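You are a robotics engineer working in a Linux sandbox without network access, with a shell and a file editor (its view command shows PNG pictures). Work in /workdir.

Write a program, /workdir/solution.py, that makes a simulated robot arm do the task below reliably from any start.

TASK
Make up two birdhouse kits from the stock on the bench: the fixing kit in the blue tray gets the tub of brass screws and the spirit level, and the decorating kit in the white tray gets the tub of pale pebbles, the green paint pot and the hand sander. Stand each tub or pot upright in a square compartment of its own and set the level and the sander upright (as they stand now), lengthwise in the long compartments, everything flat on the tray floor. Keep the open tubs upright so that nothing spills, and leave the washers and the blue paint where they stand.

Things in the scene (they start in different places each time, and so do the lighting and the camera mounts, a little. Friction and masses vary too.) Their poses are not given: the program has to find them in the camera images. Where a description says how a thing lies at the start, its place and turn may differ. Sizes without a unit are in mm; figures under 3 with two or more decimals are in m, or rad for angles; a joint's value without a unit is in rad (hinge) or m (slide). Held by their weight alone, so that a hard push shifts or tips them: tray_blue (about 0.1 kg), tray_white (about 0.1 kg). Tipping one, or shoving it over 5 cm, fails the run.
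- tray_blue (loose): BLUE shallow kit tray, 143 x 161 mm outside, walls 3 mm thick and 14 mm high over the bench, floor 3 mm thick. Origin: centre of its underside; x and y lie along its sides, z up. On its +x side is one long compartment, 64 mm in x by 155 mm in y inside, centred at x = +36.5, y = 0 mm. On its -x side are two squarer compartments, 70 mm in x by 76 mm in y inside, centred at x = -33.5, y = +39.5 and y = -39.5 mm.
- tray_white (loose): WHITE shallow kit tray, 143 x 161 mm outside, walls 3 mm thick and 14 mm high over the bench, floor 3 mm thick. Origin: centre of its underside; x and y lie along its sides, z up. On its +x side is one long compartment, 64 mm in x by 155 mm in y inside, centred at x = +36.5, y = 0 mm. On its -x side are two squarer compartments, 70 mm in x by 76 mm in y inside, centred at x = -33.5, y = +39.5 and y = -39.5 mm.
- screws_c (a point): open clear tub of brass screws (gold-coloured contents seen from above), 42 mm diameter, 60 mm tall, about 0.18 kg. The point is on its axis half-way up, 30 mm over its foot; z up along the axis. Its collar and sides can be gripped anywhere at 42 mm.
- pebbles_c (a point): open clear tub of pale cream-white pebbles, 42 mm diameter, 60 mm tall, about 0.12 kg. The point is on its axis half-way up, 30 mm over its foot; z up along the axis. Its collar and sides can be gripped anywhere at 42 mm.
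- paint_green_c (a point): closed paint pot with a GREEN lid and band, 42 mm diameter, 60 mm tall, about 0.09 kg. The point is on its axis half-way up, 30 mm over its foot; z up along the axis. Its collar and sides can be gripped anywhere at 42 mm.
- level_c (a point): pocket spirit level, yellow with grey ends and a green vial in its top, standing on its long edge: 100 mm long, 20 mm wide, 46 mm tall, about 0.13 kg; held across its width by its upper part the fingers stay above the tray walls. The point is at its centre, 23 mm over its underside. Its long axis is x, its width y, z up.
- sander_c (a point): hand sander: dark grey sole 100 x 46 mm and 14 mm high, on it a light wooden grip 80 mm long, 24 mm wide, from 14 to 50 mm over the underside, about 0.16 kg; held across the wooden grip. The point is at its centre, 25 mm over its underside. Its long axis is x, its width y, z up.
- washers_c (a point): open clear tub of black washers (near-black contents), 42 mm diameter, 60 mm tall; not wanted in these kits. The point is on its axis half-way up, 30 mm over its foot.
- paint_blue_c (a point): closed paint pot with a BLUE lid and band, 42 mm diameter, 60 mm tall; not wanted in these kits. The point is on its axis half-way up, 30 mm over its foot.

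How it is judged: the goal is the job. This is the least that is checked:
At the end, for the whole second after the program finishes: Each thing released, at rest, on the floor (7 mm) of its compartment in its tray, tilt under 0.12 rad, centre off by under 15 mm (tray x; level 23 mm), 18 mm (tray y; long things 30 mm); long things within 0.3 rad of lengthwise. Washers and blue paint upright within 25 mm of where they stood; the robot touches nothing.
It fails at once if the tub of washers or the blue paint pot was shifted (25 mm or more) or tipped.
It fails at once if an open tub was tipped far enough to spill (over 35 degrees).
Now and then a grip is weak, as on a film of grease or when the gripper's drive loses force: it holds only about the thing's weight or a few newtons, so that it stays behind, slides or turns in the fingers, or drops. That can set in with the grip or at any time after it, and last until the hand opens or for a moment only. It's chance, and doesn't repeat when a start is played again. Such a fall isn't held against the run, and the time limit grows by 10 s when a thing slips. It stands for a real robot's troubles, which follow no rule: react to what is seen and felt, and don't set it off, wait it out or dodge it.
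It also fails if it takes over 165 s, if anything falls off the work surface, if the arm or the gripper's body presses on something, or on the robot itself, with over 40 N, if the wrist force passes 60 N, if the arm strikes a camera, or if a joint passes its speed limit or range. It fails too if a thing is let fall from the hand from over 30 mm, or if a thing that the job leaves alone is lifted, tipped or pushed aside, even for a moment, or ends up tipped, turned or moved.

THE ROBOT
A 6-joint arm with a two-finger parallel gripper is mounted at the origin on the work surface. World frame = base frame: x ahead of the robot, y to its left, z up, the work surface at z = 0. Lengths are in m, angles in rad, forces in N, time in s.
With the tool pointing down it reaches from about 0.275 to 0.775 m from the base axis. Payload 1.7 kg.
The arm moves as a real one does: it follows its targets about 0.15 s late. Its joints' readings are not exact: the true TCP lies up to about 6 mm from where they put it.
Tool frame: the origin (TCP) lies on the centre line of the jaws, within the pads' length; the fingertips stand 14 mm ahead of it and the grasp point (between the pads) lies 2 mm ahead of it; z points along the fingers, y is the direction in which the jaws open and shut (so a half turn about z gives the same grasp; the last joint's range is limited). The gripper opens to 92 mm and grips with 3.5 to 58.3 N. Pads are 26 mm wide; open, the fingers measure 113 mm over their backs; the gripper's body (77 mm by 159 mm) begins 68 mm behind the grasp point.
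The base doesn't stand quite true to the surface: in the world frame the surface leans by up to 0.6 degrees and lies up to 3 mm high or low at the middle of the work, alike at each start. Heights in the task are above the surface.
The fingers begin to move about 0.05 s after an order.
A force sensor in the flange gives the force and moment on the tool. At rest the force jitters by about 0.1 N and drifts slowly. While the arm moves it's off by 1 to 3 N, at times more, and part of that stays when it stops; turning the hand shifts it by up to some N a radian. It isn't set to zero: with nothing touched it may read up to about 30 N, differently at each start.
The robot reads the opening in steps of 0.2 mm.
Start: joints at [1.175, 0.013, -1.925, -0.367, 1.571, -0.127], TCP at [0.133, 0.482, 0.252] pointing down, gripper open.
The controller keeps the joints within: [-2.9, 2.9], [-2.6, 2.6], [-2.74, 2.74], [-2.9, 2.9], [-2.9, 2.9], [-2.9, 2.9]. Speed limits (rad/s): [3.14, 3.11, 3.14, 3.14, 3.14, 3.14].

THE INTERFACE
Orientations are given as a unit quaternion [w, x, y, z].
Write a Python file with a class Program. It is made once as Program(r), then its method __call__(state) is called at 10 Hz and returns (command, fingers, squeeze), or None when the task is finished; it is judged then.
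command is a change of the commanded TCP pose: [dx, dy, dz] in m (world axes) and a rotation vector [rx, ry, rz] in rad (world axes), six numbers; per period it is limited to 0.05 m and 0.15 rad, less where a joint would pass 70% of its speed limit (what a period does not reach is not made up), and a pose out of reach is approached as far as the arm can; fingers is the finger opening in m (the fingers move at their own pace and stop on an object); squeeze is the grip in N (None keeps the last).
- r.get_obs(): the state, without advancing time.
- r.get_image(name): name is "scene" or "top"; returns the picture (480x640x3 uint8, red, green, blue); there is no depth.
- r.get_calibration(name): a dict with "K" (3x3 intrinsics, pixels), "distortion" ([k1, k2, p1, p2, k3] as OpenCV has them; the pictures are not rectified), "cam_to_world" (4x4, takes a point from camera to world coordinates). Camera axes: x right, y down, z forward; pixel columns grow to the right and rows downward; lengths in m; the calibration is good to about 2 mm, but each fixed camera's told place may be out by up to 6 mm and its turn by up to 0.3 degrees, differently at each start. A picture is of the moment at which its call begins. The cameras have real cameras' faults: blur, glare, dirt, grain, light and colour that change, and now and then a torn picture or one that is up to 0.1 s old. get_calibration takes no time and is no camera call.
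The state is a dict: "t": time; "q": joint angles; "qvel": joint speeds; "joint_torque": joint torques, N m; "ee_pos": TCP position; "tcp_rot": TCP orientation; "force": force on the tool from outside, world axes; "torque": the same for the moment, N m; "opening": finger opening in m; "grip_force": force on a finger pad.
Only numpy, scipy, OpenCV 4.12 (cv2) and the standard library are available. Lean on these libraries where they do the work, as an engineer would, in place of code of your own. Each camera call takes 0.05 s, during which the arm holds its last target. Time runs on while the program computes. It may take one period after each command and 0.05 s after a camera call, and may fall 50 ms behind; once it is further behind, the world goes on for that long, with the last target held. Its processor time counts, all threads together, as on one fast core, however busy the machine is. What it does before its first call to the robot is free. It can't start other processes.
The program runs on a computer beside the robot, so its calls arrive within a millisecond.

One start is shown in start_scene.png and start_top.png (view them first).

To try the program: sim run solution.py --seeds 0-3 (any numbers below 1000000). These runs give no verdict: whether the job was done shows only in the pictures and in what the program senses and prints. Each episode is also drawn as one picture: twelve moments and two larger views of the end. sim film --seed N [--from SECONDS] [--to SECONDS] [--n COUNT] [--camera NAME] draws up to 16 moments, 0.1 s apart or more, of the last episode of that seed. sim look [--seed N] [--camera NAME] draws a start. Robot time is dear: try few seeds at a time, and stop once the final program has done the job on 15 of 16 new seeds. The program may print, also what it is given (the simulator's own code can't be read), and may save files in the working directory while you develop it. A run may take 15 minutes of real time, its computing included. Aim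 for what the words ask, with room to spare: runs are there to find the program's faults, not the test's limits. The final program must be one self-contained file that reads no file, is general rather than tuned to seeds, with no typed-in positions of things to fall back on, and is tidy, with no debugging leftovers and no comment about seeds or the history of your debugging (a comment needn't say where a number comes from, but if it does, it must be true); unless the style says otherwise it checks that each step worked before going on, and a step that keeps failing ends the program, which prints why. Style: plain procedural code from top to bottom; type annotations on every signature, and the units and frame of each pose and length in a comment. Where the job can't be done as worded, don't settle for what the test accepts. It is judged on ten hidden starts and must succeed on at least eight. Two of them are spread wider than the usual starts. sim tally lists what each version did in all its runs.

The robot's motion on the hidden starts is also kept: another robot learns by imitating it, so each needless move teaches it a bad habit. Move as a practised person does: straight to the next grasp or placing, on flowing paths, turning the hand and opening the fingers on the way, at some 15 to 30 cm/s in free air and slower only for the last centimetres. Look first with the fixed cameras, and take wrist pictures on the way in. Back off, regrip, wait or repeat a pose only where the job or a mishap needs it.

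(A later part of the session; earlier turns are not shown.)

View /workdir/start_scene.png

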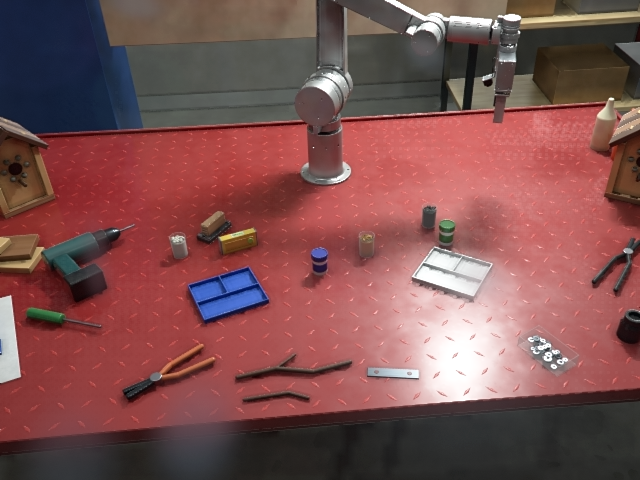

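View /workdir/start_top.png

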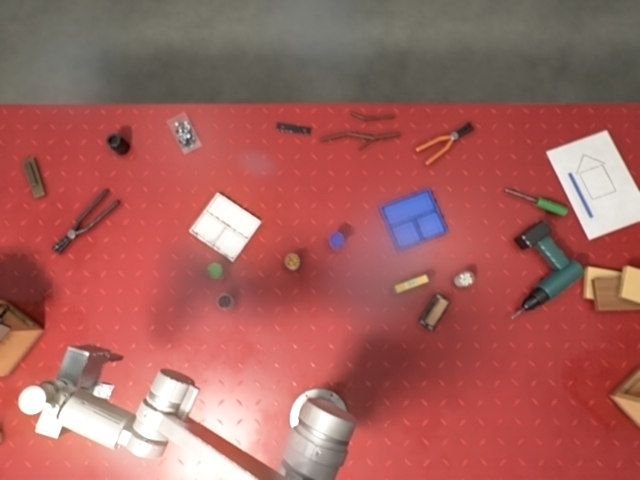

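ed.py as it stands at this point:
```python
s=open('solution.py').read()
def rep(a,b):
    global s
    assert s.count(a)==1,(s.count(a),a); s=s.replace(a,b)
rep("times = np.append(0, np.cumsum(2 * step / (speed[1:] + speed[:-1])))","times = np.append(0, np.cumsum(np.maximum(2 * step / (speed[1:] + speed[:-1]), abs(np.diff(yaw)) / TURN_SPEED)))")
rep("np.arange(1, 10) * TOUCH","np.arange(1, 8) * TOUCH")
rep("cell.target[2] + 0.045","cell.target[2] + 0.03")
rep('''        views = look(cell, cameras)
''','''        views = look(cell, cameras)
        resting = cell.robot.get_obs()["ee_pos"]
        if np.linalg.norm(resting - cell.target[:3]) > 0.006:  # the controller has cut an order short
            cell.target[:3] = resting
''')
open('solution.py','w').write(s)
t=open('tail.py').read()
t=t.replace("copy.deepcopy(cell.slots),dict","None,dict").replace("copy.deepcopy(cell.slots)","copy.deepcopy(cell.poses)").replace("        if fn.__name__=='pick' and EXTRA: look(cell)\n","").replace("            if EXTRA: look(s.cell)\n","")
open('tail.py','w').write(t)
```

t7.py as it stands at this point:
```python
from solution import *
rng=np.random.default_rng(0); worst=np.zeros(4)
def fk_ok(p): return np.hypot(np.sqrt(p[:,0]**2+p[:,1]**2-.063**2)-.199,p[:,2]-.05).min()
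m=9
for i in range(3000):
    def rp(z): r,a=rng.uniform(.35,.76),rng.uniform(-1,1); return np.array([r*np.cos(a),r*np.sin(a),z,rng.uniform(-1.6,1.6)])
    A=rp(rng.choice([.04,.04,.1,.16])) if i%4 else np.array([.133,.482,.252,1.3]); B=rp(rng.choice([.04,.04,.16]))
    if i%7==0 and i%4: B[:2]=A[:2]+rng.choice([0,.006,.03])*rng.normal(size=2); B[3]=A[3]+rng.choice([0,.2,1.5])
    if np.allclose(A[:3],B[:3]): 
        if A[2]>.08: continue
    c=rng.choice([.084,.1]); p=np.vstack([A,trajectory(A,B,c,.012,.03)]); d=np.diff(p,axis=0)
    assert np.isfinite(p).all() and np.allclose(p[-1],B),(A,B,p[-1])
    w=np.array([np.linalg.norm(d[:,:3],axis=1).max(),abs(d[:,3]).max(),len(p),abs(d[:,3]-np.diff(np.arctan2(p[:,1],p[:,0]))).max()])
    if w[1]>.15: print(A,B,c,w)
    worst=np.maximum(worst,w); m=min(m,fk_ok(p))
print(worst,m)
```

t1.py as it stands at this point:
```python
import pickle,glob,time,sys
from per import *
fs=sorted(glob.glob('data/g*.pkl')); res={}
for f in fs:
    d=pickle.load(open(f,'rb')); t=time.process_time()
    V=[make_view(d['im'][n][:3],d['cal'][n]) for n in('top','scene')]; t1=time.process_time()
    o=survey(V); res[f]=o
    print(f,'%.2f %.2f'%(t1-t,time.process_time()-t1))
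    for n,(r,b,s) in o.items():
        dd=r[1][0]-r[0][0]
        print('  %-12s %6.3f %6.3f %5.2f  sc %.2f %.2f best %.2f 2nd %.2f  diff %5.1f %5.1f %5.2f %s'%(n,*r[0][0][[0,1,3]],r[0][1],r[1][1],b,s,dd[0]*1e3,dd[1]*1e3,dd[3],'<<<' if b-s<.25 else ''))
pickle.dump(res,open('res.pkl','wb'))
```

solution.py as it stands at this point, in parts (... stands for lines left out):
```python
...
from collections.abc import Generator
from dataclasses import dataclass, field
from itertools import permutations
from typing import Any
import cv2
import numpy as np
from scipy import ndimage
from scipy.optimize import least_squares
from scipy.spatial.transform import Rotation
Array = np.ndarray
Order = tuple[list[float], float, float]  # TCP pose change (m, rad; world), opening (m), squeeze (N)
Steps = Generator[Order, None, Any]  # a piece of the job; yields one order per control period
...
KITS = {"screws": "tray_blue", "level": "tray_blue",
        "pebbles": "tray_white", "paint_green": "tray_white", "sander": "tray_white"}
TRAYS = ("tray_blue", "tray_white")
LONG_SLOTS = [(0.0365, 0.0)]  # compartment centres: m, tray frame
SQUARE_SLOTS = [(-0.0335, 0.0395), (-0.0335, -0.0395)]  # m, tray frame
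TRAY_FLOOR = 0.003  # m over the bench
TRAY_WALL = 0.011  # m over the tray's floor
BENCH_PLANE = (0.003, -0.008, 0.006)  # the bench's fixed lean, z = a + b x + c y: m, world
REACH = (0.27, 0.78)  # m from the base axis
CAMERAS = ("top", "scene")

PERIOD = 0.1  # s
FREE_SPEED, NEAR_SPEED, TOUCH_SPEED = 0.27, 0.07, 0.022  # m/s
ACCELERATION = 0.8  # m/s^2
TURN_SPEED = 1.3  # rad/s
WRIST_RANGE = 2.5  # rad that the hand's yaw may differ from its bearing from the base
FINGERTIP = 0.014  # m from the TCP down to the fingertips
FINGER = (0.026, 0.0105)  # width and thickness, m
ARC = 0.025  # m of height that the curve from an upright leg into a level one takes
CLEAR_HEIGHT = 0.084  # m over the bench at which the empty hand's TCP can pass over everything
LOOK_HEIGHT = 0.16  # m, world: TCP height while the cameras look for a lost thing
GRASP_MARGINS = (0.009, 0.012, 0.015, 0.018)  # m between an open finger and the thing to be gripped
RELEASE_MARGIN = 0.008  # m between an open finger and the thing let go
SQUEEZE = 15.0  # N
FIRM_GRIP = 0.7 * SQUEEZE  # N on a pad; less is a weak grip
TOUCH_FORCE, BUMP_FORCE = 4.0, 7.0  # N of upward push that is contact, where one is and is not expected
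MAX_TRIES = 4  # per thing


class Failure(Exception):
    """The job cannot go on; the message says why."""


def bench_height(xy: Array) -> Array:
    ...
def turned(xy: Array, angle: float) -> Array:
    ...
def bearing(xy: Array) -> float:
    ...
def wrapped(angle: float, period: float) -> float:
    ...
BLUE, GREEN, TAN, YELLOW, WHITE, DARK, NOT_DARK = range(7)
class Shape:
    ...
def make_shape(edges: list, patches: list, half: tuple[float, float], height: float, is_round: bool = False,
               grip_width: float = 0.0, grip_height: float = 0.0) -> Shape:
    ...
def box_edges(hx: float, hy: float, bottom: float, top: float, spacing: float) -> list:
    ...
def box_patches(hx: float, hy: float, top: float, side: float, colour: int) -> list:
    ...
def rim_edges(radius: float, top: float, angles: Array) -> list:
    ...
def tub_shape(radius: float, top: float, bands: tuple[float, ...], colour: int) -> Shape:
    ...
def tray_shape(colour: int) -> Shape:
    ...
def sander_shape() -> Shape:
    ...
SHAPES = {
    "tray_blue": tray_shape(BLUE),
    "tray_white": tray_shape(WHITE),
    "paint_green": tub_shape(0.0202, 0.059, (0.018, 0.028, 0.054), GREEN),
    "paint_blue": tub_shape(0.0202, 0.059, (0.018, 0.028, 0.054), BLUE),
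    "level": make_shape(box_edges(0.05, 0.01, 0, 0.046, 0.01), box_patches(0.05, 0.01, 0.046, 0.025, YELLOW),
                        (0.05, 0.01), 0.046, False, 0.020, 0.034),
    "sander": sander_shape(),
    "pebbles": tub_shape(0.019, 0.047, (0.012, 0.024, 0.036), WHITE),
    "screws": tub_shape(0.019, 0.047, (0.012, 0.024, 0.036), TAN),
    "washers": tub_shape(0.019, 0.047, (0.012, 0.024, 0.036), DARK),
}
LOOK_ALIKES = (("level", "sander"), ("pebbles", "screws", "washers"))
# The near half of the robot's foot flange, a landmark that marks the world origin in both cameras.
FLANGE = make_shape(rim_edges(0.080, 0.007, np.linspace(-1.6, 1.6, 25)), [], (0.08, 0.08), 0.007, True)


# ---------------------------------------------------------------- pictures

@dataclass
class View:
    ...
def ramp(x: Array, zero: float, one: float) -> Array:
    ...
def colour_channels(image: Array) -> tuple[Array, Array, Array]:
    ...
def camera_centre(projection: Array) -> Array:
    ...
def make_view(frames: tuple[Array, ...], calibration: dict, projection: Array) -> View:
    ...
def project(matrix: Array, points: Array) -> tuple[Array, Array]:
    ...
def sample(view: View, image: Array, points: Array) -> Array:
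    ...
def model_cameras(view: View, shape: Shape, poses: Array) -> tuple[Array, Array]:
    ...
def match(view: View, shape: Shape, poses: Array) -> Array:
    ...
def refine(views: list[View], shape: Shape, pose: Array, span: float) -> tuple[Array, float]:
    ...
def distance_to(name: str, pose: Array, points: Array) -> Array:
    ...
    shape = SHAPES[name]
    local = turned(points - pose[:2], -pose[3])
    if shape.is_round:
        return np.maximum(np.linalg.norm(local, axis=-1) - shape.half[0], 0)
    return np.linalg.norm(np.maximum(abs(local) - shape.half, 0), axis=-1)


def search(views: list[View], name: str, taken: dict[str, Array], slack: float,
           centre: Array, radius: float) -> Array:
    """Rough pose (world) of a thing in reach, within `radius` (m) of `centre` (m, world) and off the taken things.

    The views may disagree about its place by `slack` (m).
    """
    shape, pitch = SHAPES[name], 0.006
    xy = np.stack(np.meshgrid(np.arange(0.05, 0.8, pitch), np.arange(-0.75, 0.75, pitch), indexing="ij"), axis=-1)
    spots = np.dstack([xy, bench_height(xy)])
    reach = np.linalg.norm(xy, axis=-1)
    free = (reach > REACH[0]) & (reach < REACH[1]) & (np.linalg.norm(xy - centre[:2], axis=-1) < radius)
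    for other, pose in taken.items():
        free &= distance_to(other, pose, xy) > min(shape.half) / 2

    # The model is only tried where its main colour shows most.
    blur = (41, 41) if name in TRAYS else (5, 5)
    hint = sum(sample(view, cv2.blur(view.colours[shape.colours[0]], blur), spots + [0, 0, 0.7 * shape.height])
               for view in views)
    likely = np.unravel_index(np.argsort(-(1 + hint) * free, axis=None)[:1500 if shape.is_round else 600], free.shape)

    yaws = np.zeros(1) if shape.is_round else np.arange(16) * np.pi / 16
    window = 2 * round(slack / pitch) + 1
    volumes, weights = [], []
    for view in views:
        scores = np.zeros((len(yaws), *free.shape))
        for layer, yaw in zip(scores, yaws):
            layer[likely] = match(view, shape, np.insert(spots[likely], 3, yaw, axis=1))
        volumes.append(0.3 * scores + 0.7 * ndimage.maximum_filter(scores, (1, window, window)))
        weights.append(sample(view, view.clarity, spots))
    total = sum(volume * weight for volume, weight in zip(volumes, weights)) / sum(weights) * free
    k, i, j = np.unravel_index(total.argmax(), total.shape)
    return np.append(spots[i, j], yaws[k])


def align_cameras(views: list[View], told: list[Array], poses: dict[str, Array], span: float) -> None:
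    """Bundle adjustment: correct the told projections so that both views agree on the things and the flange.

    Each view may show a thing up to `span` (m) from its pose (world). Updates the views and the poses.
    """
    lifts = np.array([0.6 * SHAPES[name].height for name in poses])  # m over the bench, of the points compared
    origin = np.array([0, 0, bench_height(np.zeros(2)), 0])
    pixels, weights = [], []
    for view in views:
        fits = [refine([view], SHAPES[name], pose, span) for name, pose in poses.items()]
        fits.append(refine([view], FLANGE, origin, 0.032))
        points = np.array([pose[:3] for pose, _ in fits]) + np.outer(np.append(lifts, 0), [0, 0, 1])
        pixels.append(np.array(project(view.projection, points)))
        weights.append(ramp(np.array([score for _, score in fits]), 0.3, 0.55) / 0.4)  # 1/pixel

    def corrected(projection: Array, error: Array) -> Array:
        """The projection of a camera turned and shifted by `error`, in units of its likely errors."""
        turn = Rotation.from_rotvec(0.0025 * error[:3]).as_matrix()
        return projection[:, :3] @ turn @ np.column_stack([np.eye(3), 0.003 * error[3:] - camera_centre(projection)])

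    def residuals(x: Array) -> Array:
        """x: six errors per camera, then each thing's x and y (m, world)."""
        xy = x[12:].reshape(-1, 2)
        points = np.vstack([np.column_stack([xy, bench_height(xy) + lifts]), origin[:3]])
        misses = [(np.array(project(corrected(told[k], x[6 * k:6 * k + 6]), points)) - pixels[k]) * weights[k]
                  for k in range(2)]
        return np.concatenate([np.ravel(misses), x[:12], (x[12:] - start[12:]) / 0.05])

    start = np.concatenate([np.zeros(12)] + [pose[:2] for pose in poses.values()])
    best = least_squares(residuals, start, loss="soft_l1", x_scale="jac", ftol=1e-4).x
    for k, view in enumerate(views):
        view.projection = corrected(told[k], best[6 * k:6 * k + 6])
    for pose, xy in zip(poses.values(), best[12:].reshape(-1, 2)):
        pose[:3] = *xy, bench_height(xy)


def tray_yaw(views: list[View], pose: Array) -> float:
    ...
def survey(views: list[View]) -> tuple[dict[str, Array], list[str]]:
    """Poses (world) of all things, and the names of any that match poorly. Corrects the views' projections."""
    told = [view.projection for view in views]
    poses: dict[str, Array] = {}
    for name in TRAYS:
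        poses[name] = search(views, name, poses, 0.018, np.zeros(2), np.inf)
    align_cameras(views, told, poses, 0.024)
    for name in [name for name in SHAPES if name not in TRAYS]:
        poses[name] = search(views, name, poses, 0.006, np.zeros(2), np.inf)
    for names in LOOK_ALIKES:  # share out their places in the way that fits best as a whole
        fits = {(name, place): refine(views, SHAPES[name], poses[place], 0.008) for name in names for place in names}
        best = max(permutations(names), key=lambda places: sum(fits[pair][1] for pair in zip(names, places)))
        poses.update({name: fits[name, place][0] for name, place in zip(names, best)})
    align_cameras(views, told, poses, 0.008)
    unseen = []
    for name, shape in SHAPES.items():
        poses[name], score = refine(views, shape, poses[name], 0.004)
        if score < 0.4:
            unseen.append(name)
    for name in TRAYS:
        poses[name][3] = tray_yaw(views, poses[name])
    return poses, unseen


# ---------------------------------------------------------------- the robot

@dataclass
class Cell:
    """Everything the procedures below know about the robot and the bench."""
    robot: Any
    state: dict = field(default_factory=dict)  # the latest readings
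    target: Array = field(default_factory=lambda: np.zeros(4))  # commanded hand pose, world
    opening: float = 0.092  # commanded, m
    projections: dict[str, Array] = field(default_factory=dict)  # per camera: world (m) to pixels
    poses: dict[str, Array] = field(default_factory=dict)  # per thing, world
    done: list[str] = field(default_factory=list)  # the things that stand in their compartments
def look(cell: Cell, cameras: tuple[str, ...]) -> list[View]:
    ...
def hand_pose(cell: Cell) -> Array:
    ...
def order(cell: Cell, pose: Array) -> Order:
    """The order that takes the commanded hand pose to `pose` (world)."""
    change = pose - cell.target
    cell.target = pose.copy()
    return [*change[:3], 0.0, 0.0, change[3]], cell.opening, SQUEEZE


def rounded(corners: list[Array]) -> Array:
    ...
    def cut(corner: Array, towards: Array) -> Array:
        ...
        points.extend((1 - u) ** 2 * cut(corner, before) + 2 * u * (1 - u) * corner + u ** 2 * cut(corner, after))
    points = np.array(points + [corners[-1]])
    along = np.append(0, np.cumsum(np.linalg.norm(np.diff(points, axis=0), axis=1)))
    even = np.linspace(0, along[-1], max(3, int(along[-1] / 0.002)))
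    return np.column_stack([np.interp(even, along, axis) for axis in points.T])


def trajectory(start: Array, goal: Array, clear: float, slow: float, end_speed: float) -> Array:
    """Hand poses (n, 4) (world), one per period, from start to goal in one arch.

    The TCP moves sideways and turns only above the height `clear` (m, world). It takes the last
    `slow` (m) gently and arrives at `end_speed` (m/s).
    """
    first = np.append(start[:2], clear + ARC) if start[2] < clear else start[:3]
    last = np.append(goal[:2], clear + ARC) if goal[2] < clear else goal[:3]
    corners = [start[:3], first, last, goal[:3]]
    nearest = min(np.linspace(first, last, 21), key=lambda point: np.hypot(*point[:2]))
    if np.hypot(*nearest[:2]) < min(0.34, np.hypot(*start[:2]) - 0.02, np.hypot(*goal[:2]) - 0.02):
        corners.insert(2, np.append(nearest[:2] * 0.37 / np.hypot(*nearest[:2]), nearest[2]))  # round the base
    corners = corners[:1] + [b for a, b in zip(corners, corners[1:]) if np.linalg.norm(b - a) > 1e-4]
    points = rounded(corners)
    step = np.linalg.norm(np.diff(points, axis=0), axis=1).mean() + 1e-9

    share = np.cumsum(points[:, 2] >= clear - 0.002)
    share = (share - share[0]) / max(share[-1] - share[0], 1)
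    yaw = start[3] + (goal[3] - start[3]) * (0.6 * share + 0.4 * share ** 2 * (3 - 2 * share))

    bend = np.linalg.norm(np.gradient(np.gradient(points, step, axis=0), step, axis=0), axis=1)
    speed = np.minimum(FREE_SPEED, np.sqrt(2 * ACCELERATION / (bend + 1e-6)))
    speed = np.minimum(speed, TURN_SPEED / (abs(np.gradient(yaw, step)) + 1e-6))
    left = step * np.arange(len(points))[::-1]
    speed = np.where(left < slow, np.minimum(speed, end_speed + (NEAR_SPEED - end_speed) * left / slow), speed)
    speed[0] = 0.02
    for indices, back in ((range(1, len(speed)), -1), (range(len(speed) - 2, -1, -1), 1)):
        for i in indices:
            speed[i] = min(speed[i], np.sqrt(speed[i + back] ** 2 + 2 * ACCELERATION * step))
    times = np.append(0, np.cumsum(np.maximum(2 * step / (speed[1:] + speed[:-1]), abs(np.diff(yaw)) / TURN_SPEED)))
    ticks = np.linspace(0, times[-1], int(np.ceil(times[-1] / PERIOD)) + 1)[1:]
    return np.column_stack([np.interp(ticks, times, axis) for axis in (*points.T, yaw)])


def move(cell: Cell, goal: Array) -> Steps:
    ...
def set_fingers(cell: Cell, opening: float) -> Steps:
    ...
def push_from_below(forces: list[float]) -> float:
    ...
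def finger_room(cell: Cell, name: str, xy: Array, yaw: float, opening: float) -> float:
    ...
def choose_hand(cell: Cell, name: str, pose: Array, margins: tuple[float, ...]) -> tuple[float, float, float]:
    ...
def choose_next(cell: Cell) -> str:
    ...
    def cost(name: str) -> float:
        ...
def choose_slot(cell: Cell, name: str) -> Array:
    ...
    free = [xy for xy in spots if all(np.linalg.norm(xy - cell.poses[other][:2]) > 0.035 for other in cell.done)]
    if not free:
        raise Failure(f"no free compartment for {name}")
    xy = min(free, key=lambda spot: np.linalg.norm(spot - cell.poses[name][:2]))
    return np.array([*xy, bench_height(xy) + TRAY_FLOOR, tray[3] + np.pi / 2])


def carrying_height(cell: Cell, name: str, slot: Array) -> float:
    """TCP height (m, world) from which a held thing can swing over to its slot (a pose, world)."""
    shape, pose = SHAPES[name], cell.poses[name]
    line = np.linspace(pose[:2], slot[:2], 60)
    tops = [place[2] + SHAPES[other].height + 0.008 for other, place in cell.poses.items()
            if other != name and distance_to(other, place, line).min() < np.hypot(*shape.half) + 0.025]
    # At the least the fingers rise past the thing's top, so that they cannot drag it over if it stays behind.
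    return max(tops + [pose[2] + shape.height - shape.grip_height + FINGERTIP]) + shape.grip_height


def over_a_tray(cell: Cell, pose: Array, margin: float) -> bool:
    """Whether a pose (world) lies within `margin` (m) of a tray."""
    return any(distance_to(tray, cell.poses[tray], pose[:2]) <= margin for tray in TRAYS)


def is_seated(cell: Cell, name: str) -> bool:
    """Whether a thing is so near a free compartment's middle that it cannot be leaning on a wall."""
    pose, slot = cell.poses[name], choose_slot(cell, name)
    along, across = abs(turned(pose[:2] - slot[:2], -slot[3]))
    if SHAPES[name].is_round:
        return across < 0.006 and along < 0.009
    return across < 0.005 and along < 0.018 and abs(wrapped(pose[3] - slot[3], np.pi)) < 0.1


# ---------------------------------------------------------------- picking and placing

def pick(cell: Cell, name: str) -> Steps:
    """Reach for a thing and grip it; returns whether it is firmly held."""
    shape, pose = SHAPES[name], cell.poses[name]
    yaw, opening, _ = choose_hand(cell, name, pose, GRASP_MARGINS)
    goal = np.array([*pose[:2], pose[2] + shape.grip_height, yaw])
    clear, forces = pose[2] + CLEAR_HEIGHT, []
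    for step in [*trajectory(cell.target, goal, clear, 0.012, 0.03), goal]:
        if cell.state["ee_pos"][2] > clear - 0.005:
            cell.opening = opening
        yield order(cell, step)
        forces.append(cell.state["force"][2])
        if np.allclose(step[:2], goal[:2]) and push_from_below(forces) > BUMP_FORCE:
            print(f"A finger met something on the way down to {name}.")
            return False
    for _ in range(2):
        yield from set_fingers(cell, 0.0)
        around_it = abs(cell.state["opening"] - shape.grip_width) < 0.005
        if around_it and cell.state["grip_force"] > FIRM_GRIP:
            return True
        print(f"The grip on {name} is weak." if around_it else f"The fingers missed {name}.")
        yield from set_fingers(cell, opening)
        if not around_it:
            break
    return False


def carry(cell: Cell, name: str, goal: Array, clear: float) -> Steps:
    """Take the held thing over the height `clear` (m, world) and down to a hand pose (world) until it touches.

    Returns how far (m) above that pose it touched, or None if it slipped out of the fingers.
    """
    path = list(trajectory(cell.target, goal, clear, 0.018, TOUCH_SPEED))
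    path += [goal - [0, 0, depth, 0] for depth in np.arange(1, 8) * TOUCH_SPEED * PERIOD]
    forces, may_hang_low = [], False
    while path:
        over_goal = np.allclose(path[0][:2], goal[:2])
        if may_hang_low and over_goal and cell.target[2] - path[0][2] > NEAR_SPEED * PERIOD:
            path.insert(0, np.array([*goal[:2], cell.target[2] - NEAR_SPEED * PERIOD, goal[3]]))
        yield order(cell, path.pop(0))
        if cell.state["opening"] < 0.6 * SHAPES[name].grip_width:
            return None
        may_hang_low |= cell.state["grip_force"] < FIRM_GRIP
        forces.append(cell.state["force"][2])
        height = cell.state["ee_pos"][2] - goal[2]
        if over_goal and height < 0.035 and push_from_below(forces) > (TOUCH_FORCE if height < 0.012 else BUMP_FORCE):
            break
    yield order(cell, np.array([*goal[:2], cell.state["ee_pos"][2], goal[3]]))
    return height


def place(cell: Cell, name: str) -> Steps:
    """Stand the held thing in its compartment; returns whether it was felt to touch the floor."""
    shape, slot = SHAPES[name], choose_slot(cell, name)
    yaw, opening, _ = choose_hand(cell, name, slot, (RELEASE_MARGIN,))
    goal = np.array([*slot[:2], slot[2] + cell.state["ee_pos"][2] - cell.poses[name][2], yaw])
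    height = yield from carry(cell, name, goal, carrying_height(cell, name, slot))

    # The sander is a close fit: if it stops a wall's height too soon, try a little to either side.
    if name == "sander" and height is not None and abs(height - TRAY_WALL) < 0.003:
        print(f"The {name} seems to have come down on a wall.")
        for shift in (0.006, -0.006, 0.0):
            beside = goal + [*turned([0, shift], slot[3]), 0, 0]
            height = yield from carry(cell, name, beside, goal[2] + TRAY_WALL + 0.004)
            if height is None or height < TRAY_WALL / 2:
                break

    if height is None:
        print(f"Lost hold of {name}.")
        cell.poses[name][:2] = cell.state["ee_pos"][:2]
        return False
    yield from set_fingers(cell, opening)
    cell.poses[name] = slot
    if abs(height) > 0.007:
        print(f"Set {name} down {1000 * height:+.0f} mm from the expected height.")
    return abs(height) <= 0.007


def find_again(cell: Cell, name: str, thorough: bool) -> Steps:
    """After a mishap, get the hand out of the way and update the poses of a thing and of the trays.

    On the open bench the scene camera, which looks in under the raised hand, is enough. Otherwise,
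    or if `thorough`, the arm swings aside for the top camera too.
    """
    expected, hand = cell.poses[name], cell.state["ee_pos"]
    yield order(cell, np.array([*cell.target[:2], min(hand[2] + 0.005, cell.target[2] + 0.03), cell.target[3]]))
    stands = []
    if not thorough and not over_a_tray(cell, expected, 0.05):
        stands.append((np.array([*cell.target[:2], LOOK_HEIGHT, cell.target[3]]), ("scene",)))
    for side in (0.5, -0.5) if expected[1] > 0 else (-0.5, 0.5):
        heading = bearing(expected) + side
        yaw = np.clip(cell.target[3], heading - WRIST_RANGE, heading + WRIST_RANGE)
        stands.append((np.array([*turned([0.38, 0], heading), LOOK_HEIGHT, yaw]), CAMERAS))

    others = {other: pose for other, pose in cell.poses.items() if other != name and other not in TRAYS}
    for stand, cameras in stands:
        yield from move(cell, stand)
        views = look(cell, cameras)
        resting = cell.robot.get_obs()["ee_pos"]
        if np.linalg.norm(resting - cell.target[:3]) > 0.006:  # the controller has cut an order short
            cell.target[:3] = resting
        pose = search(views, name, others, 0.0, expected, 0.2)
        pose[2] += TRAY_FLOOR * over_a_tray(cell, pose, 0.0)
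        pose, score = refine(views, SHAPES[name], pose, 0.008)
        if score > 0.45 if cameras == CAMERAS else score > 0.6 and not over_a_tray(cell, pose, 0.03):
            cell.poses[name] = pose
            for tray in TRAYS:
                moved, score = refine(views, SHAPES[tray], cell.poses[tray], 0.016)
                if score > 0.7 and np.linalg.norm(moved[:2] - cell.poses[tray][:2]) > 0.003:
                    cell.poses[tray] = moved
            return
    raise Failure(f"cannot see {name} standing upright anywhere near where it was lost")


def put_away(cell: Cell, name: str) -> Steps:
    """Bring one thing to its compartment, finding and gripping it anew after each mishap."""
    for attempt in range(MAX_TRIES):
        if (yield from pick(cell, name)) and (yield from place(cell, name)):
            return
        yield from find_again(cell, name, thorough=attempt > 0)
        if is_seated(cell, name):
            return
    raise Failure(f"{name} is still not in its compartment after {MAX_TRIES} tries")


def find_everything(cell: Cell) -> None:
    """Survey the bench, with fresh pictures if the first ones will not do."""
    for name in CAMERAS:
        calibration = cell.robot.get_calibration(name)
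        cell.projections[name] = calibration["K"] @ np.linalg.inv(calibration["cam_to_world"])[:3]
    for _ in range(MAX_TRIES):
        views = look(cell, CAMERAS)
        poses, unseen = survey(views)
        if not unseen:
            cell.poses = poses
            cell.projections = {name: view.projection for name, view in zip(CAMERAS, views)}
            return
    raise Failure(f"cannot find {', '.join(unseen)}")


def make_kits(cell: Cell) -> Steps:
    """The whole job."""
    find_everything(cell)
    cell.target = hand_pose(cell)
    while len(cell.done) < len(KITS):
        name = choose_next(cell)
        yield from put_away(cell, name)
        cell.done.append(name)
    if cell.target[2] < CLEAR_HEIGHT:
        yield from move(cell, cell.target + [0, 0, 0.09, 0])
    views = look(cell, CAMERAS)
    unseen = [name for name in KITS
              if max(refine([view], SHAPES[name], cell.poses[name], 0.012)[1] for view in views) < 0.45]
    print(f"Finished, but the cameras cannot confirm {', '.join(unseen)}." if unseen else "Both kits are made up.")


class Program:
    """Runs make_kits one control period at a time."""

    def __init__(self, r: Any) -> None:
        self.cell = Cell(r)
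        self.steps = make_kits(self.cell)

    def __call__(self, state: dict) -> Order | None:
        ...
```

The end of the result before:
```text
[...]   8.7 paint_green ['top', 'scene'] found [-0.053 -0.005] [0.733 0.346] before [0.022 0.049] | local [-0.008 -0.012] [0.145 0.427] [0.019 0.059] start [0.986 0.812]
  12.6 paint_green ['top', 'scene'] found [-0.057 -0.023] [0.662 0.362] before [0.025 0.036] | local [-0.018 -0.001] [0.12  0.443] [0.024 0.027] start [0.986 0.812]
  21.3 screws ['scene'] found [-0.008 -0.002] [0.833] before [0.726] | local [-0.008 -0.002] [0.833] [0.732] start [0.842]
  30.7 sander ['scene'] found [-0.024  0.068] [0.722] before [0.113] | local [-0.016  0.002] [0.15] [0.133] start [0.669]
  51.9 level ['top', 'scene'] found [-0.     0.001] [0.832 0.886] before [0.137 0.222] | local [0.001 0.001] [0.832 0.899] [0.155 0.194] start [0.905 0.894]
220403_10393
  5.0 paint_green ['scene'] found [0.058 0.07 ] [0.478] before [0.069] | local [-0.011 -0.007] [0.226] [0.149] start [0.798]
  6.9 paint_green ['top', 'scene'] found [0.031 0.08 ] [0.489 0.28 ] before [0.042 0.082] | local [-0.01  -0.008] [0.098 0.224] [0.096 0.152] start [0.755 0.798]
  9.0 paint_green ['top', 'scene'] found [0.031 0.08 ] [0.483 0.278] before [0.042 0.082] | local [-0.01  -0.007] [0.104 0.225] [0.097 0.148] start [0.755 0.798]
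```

```bash
cd /workdir; cat > ed.py <<'E'
s=open('solution.py').read()
def rep(a,b):
    global s
    assert s.count(a)==1,(s.count(a),a); s=s.replace(a,b)
def between(a,b,new):
    global s
    i=s.index(a); j=s.index(b,i); s=s[:i]+new+s[j:]
rep("LOOK_HEIGHT = 0.16","LOOK_HEIGHT = 0.15")
rep('''SQUEEZE = 15.0  # N
FIRM_GRIP = 0.7 * SQUEEZE''','''SQUEEZE, HARD_SQUEEZE = 15.0, 25.0  # N, as a rule and once a grip has felt weak
FIRM_GRIP = 0.85 * SQUEEZE''')
rep("MAX_TRIES = 4  # per thing","MAX_TRIES = 5  # per step")
rep('''    opening: float = 0.092  # commanded, m
''','''    opening: float = 0.092  # commanded, m
    squeeze: float = SQUEEZE  # commanded, N
    first_views: dict[str, View] = field(default_factory=dict)  # per camera, with the trays still empty
''')
rep("cell.opening, SQUEEZE","cell.opening, cell.squeeze")
rep('''# The near half''','''# Least match at which a thing counts as seen standing; pale pebbles barely show in the white tray.
STANDING_MATCH = {"screws": 0.58, "level": 0.58, "paint_green": 0.58, "sander": 0.5, "pebbles": 0.42}
# The near half''')
between('def search(','def align_cameras(','''def bench_grid() -> Array:
    """Points (rows, columns, 3) (m, world) on the bench in front of the robot, GRID_PITCH apart."""
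    x, y = np.arange(0.05, 0.8, GRID_PITCH), np.arange(-0.75, 0.75, GRID_PITCH)
    xy = np.stack(np.meshgrid(x, y, indexing="ij"), axis=-1)
    return np.dstack([xy, bench_height(xy)])


def free_spots(name: str, taken: dict[str, Array]) -> Array:
    """Mask of the grid points in reach where a thing could stand, given the poses (world) of others."""
    xy = bench_grid()[..., :2]
    reach = np.linalg.norm(xy, axis=-1)
    return np.all([reach > REACH[0], reach < REACH[1]]
                  + [distance_to(other, pose, xy) > min(SHAPES[name].half) / 2 for other, pose in taken.items()], axis=0)


def search(views: list[View], name: str, free: Array, slack: float,
           empty_trays: tuple[list[View], Array] | None = None) -> Array:
    """Rough pose (world) of a thing on the free grid points; the views may disagree by `slack` (m).

    Tray corners can pass for a thing. `empty_trays` (the same cameras' views of the empty trays, and the
    mask of the grid points in them) discounts what matched there already.
    """
    shape, spots = SHAPES[name], bench_grid()

    # The model is only tried where its main colour shows most.
    blur = (41, 41) if name in TRAYS else (5, 5)
    hint = sum(sample(view, cv2.blur(view.colours[shape.colours[0]], blur), spots + [0, 0, 0.7 * shape.height])
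               for view in views)
    likely = np.unravel_index(np.argsort(-(1 + hint) * free, axis=None)[:1500 if shape.is_round else 600], free.shape)

    yaws = np.zeros(1) if shape.is_round else np.arange(16) * np.pi / 16
    window = 2 * round(slack / GRID_PITCH) + 1
    total, weights = 0.0, 0.0
    for k, view in enumerate(views):
        scores = np.zeros((len(yaws), *free.shape))
        for layer, yaw in zip(scores, yaws):
            poses = np.insert(spots[likely], 3, yaw, axis=1)
            layer[likely] = match(view, shape, poses)
            if empty_trays:
                layer[likely] -= empty_trays[1][likely] * np.maximum(match(empty_trays[0][k], shape, poses) - 0.4, 0)
        weight = sample(view, view.clarity, spots)
        total += weight * (0.3 * scores + 0.7 * ndimage.maximum_filter(scores, (1, window, window)))
        weights += weight
    layer, row, column = np.unravel_index((total / weights * free).argmax(), total.shape)
    return np.append(spots[row, column], yaws[layer])


''')
rep('CAMERAS = ("top", "scene")\n','CAMERAS = ("top", "scene")\nGRID_PITCH = 0.006  # m between the places tried in a search\n')
rep("search(views, name, poses, 0.018, np.zeros(2), np.inf)","search(views, name, free_spots(name, poses), 0.018)")
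rep("search(views, name, poses, 0.006, np.zeros(2), np.inf)","search(views, name, free_spots(name, poses), 0.006)")

between('def trajectory(','    points = rounded(corners)','''def arch(start: Array, goal: Array, clear: float, bow: float = 0.0) -> list[Array]:
    """Corners (m, world) of a path between two hand poses that moves sideways only above `clear` (m, world).

    It swings `bow` (m) to the left of the straight line, or out round the robot's base if it must.
    """
    if np.linalg.norm((goal - start)[:2]) < 0.002 and abs(goal[3] - start[3]) < 0.02:
        return [start[:3], goal[:3]]
    first = np.append(start[:2], clear + ARC) if start[2] < clear else start[:3]
    last = np.append(goal[:2], clear + ARC) if goal[2] < clear else goal[:3]
    corners = [start[:3], first, last, goal[:3]]
    nearest = min(np.linspace(first, last, 21), key=lambda point: np.hypot(*point[:2]))
    if np.hypot(*nearest[:2]) < min(0.34, np.hypot(*start[:2]) - 0.02, np.hypot(*goal[:2]) - 0.02):
        corners.insert(2, np.append(nearest[:2] * 0.37 / np.hypot(*nearest[:2]), nearest[2]))
    elif bow:
        corners.insert(2, (first + last) / 2 + np.append(turned([0, bow], bearing(last - first)), 0))
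    return corners[:1] + [b for a, b in zip(corners, corners[1:]) if np.linalg.norm(b - a) > 1e-4]


def trajectory(start: Array, goal: Array, clear: float, slow: float, end_speed: float, bow: float = 0.0) -> Array:
    """Hand poses (n, 4) (world), one per period, along the arch from one pose to another.

    The hand turns above the height `clear` (m, world), takes the last `slow` (m) gently and arrives
    at `end_speed` (m/s).
    """
''')
rep("    points = rounded(corners)\n","    points = rounded(arch(start, goal, clear, bow))\n")
rep('''    share = np.cumsum(points[:, 2] >= clear - 0.002)
    share = (share - share[0]) / max(share[-1] - share[0], 1)
''','''    share = np.cumsum(np.where(points[:, 2] >= clear - 0.002, 1.0, 1e-6))
    share = (share - share[0]) / (share[-1] - share[0])
''')
between('def carrying_height(','def over_a_tray(','''def carrying_path(cell: Cell, name: str, goal: Array) -> Array:
    """Hand poses (n, 4) (world) that take a held thing to a hand pose (world).

    A thing that slips should fall only a little way and on nothing, so the path runs low, if need be in
    a slight curve round the tall things. Only where no curve will do does it go over them.
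    """
    shape, start = SHAPES[name], cell.target
    grip_depth = shape.height - shape.grip_height + FINGERTIP
    # The fingers are past the thing's top before they swing, so they cannot drag it over if it stays behind.
    low = max(start[2], goal[2]) + max(grip_depth - 0.012, TRAY_WALL + 0.008)
    spine = np.linspace(-1, 1, 5) * (shape.half[0] - shape.half[1])
    span = np.linalg.norm((goal - start)[:2])
    for bow in (0.0, 0.03, -0.03, 0.06, -0.06, 0.09, -0.09, 0.12, -0.12):
        if abs(bow) > 0.3 * span:
            break
        path = trajectory(start, goal, low, 0.018, TOUCH_SPEED, bow)
        swept = np.vstack([pose[:2] + np.outer(spine, turned([1, 0], pose[3])) for pose in path])
        gap = min(distance_to(other, pose, swept).min() for other, pose in cell.poses.items()
                  if other != name and other not in TRAYS) - shape.half[1]
        reach = np.hypot(path[:, 0], path[:, 1])
        if gap > 0.018 and reach.min() >= min(0.36, reach[0]) - 1e-6 and reach.max() <= max(0.74, reach[-1]) + 1e-6:
            return path
    return trajectory(start, goal, goal[2] + TALLEST + 0.006, 0.018, TOUCH_SPEED)


def has_room_below(cell: Cell, name: str) -> bool:
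    """Whether the held thing could be stood on the bench straight under the commanded hand."""
    return all(distance_to(other, pose, cell.target[:2]) > SHAPES[name].half[0] + 0.025
               for other, pose in cell.poses.items() if other != name)


''')
rep("CLEAR_HEIGHT = 0.084  #","TALLEST = 0.060  # m, the tubs and pots\nCLEAR_HEIGHT = TALLEST + FINGERTIP + 0.010  #")
rep('''    clear, forces = pose[2] + CLEAR_HEIGHT, []
''','''    clear, forces = pose[2] + CLEAR_HEIGHT, []
    cell.squeeze = SQUEEZE
''')
between('def pick(','def find_everything(','''def pick(cell: Cell, name: str) -> Steps:
    """Reach for a thing and grip it; returns "held", "weak" (let go again) or "astray"."""
    shape, pose = SHAPES[name], cell.poses[name]
    yaw, opening, _ = choose_hand(cell, name, pose, GRASP_MARGINS)
    goal = np.array([*pose[:2], pose[2] + shape.grip_height, yaw])
    clear, forces = pose[2] + CLEAR_HEIGHT, []
    cell.squeeze = SQUEEZE
    for step in [*trajectory(cell.target, goal, clear, 0.012, 0.03), goal]:
        if cell.state["ee_pos"][2] > clear - 0.005:
            cell.opening = opening
        yield order(cell, step)
        forces.append(cell.state["force"][2])
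        if np.allclose(step[:2], goal[:2]) and push_from_below(forces) > BUMP_FORCE:
            print(f"A finger met something on the way down to {name}.")
            return "astray"
    yield from set_fingers(cell, 0.0)
    around_it = abs(cell.state["opening"] - shape.grip_width) < 0.005
    if around_it and cell.state["grip_force"] > FIRM_GRIP:
        return "held"
    print(f"The grip on {name} is weak." if around_it else f"The fingers missed {name}.")
    yield from set_fingers(cell, opening)
    return "weak" if around_it else "astray"


def pressing_on(path: Array) -> list[Array]:
    """A path of hand poses (world) that goes on slowly for some 15 mm below its end."""
    return [*path, *(path[-1] - [0, 0, depth, 0] for depth in np.arange(1, 8) * TOUCH_SPEED * PERIOD)]


def carry(cell: Cell, name: str, path: Array) -> Steps:
    """Take the held thing along a path of hand poses (world) and down until it touches.

    Returns "down", "lost" (it fell out) or "weak" (the grip failed as it left the ground). If the grip
    stays weak on the way, the thing is brought down on the first free spot instead.
    """
    shape, start, goal, steps = SHAPES[name], cell.target, path[-1], pressing_on(path)
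    forces, weak_periods = [], 0
    while steps:
        over_goal = np.allclose(steps[0][:2], goal[:2])
        if weak_periods and over_goal and cell.target[2] - steps[0][2] > NEAR_SPEED * PERIOD:  # it may hang low
            steps.insert(0, np.array([*goal[:2], cell.target[2] - NEAR_SPEED * PERIOD, goal[3]]))
        yield order(cell, steps.pop(0))
        z, grip = cell.state["ee_pos"][2], cell.state["grip_force"]
        if grip < 1.0 and cell.state["opening"] < shape.grip_width - 0.003:
            return "lost"
        forces.append(cell.state["force"][2])
        push = push_from_below(forces)
        if over_goal and z - goal[2] < 0.035 and push > (TOUCH_FORCE if z - goal[2] < 0.012 else BUMP_FORCE):
            break
        if grip < FIRM_GRIP:
            if len(forces) < 5 and z < start[2] + 0.004:
                return "weak"
            weak_periods, cell.squeeze = weak_periods + 1, HARD_SQUEEZE
            if weak_periods > 1 and not over_goal and z > start[2] + 0.04 and has_room_below(cell, name):
                goal = np.array([*cell.target[:2], bench_height(cell.target) + shape.grip_height, cell.target[3]])
                steps = pressing_on(trajectory(cell.target, goal, goal[2], 0.018, TOUCH_SPEED))
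    cell.squeeze = SQUEEZE
    yield order(cell, np.array([*goal[:2], z, goal[3]]))
    return "down"


def place(cell: Cell, name: str) -> Steps:
    """Stand the held thing in its compartment.

    Returns "placed" (felt to touch the floor), "weak" (let go again where it was) or "astray".
    """
    shape, slot, grasp = SHAPES[name], choose_slot(cell, name), cell.target
    yaw, opening, _ = choose_hand(cell, name, slot, (RELEASE_MARGIN,))
    goal = np.array([*slot[:2], slot[2] + cell.state["ee_pos"][2] - cell.poses[name][2], yaw])
    outcome = yield from carry(cell, name, carrying_path(cell, name, goal))
    if outcome == "weak":
        print(f"The grip on {name} failed at the lift.")
        cell.opening = shape.grip_width + 2 * min(GRASP_MARGINS)
        for step in np.linspace(cell.target, grasp, 3)[1:]:
            yield order(cell, step)
        yield from set_fingers(cell, cell.opening)
        return "weak"

    # The sander is a close fit: if it stops a wall's height too soon, try a little to either side.
    if name == "sander" and outcome == "down" and np.allclose(cell.target, goal + [0, 0, TRAY_WALL, 0], atol=0.004):
        print("The sander seems to have come down on a wall.")
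        for shift in (0.006, -0.006, 0.0):
            beside = goal + [*turned([0, shift], slot[3]), 0, 0]
            hop = trajectory(cell.target, beside, cell.target[2] + 0.001, 0.018, TOUCH_SPEED)
            outcome = yield from carry(cell, name, hop)
            if outcome != "down" or cell.target[2] - goal[2] < TRAY_WALL / 2:
                break

    if outcome != "down":
        print(f"Lost hold of {name}.")
        cell.opening = opening  # shut fingers could come down on it
        cell.poses[name][:2] = cell.state["ee_pos"][:2]
        return "astray"
    yield from set_fingers(cell, opening)
    cell.poses[name] = np.array([*cell.target[:2], *slot[2:]])
    if np.allclose(cell.target, goal, atol=0.007):
        return "placed"
    print(f"Set {name} down {np.round(1000 * (cell.target - goal)[:3])} mm from where it should have touched.")
    return "astray"


def find_again(cell: Cell, name: str, thorough: bool) -> Steps:
    """After a mishap, get the hand out of the way and update the poses of a thing and of the trays.

    On the open bench the scene camera, which looks in under the raised hand, is enough. Otherwise,
    or if `thorough`, the arm swings aside for the top camera too.
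    """
    lag = cell.state["ee_pos"][2] - cell.target[2]
    if lag > 0.005:  # still on its way down
        yield order(cell, cell.target + [0, 0, min(lag, 0.035), 0])
    expected, stands = cell.poses[name], []
    if not thorough and not over_a_tray(cell, expected[:2], 0.02):
        stands.append((np.array([*cell.target[:2], LOOK_HEIGHT, cell.target[3]]), ("scene",)))
    for side in (0.5, -0.5) if expected[1] > 0 else (-0.5, 0.5):
        heading = bearing(expected) + side
        yaw = np.clip(cell.target[3], heading - WRIST_RANGE, heading + WRIST_RANGE)
        stands.append((np.array([*turned([0.4, 0], heading), LOOK_HEIGHT, yaw]), CAMERAS))

    xy = bench_grid()[..., :2]
    others = {other: pose for other, pose in cell.poses.items() if other != name and other not in TRAYS}
    free = free_spots(name, others) & (np.linalg.norm(xy - expected[:2], axis=-1) < 0.2)
    for stand, cameras in stands:
        yield from move(cell, stand)
        views = look(cell, cameras)
        resting = cell.robot.get_obs()["ee_pos"]
        if np.linalg.norm(resting - cell.target[:3]) > 0.006:  # the controller has cut an order short
            cell.target[:3] = resting
        empty_trays = [cell.first_views[camera] for camera in cameras], over_a_tray(cell, xy, 0.01)
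        pose = search(views, name, free, 0.0, empty_trays)
        pose[2] += TRAY_FLOOR * over_a_tray(cell, pose[:2], 0.0)
        pose, score = refine(views, SHAPES[name], pose, 0.006)
        if score > STANDING_MATCH[name] and (cameras == CAMERAS or not over_a_tray(cell, pose[:2], 0.02)):
            cell.poses[name] = pose
            for tray in TRAYS:
                moved, score = refine(views, SHAPES[tray], cell.poses[tray], 0.016)
                if score > 0.7 and np.linalg.norm(moved[:2] - cell.poses[tray][:2]) > 0.003:
                    cell.poses[tray] = moved
            return
    raise Failure(f"cannot see {name} standing upright anywhere near where it was lost")


def put_away(cell: Cell, name: str) -> Steps:
    """Bring one thing to its compartment, gripping it anew after each mishap."""
    looked_before = False
    for _ in range(MAX_TRIES):
        outcome = yield from pick(cell, name)
        if outcome == "held":
            outcome = yield from place(cell, name)
        if outcome == "astray":
            yield from find_again(cell, name, thorough=looked_before)
            looked_before = True
        if outcome == "placed" or (outcome == "astray" and is_seated(cell, name)):
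            return
    raise Failure(f"{name} is still not in its compartment after {MAX_TRIES} tries")


''')
between('def over_a_tray(','def is_seated(','''def over_a_tray(cell: Cell, points: Array, margin: float) -> Array:
    """Whether points (..., 2) (m, world) lie within `margin` (m) of a tray."""
    return np.min([distance_to(tray, cell.poses[tray], points) for tray in TRAYS], axis=0) <= margin


''')
rep('''            cell.poses = poses
''','''            cell.poses, cell.first_views = poses, dict(zip(CAMERAS, views))
''')
between('''    views = look(cell, CAMERAS)
    unseen = [name for name in KITS''','    print(f"Finished','''    views = look(cell, ("scene",))
    unseen = [name for name in KITS if refine(views, SHAPES[name], cell.poses[name], 0.012)[1] < STANDING_MATCH[name]]
''')
rep("the cameras cannot confirm","the scene camera cannot confirm")
rep("cell.target + [0, 0, 0.09, 0]","np.array([*cell.target[:2], LOOK_HEIGHT, cell.target[3]])")
open('solution.py','w').write(s)
E
python3 ed.py; python3 t7.py
cat > t9.py <<'E'
import pickle,glob,os,time
from solution import *
if not os.path.exists('lay.pkl'):
    out=[]
    for f in sorted(glob.glob('data/g*.pkl')):
        d=pickle.load(open(f,'rb'))
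        V=[make_view(d['im'][n][:3],d['cal'][n],d['cal'][n]['K']@np.linalg.inv(d['cal'][n]['cam_to_world'])[:3]) for n in CAMERAS]
        P,u=survey(V); assert not u; out.append(P)
    pickle.dump(out,open('lay.pkl','wb'))
hs=[];tiles=[];tm=0
for P in pickle.load(open('lay.pkl','rb')):
    c=Cell(None); c.poses=P; c.target=np.array([.133,.482,.252,1.3]); im=np.full((330,600,3),255,np.uint8)
    px=lambda p:np.int32(np.c_[300-p[:,1]*520,430-p[:,0]*520])
    for n,p in P.items(): cv2.polylines(im,[px(p[:2]+turned(np.array([[1,1],[1,-1],[-1,-1],[-1,1]])*SHAPES[n].half,p[3]))],True,(0,0,0))
    while len(c.done)<5:
        t=time.process_time(); n=choose_next(c); y=choose_hand(c,n,P[n],GRASP_MARGINS)[0]; tm=max(tm,time.process_time()-t)
        c.target=np.array([*P[n][:2],P[n][2]+SHAPES[n].grip_height,y]); s=choose_slot(c,n); y,_,room=choose_hand(c,n,s,(.008,))
        t=time.process_time(); path=carrying_path(c,n,np.array([*s[:2],s[2]+SHAPES[n].grip_height,y])); tm=max(tm,time.process_time()-t)
        h=path[:,2].max()-c.target[2]; hs.append((n,h,room)); cv2.polylines(im,[px(np.vstack([c.target,path]))],False,(0,0,255) if h>.07 else (0,150,0),2)
        c.target=path[-1]; P[n]=s; c.done.append(n)
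    tiles.append(im)
for n in KITS: print(n,np.mean([h<.07 for m,h,r in hs if m==n]),min(h for m,h,r in hs if m==n),min(r for m,h,r in hs if m==n))
print(tm)
cv2.imwrite('pics/paths.png',np.vstack([np.hstack(tiles[i:i+3]) for i in range(0,12,3)]))
E
OMP_NUM_THREADS=1 python3 t9.py
```

View /workdir/pics/paths.png

```text
[2.70018601e-02 1.29999318e-01 5.30000000e+01 2.01613858e-01] 0.11652420402334353
screws 0.7916666666666666 0.04999999999999999 0.018
level 0.5833333333333334 0.04400000000000001 0.018
pebbles 0.625 0.05 0.01765857324040587
paint_green 0.7708333333333334 0.04999999999999999 0.017323587815727803
sander 0.4791666666666667 0.04399999999999999 0.018
0.08759174200000075
```

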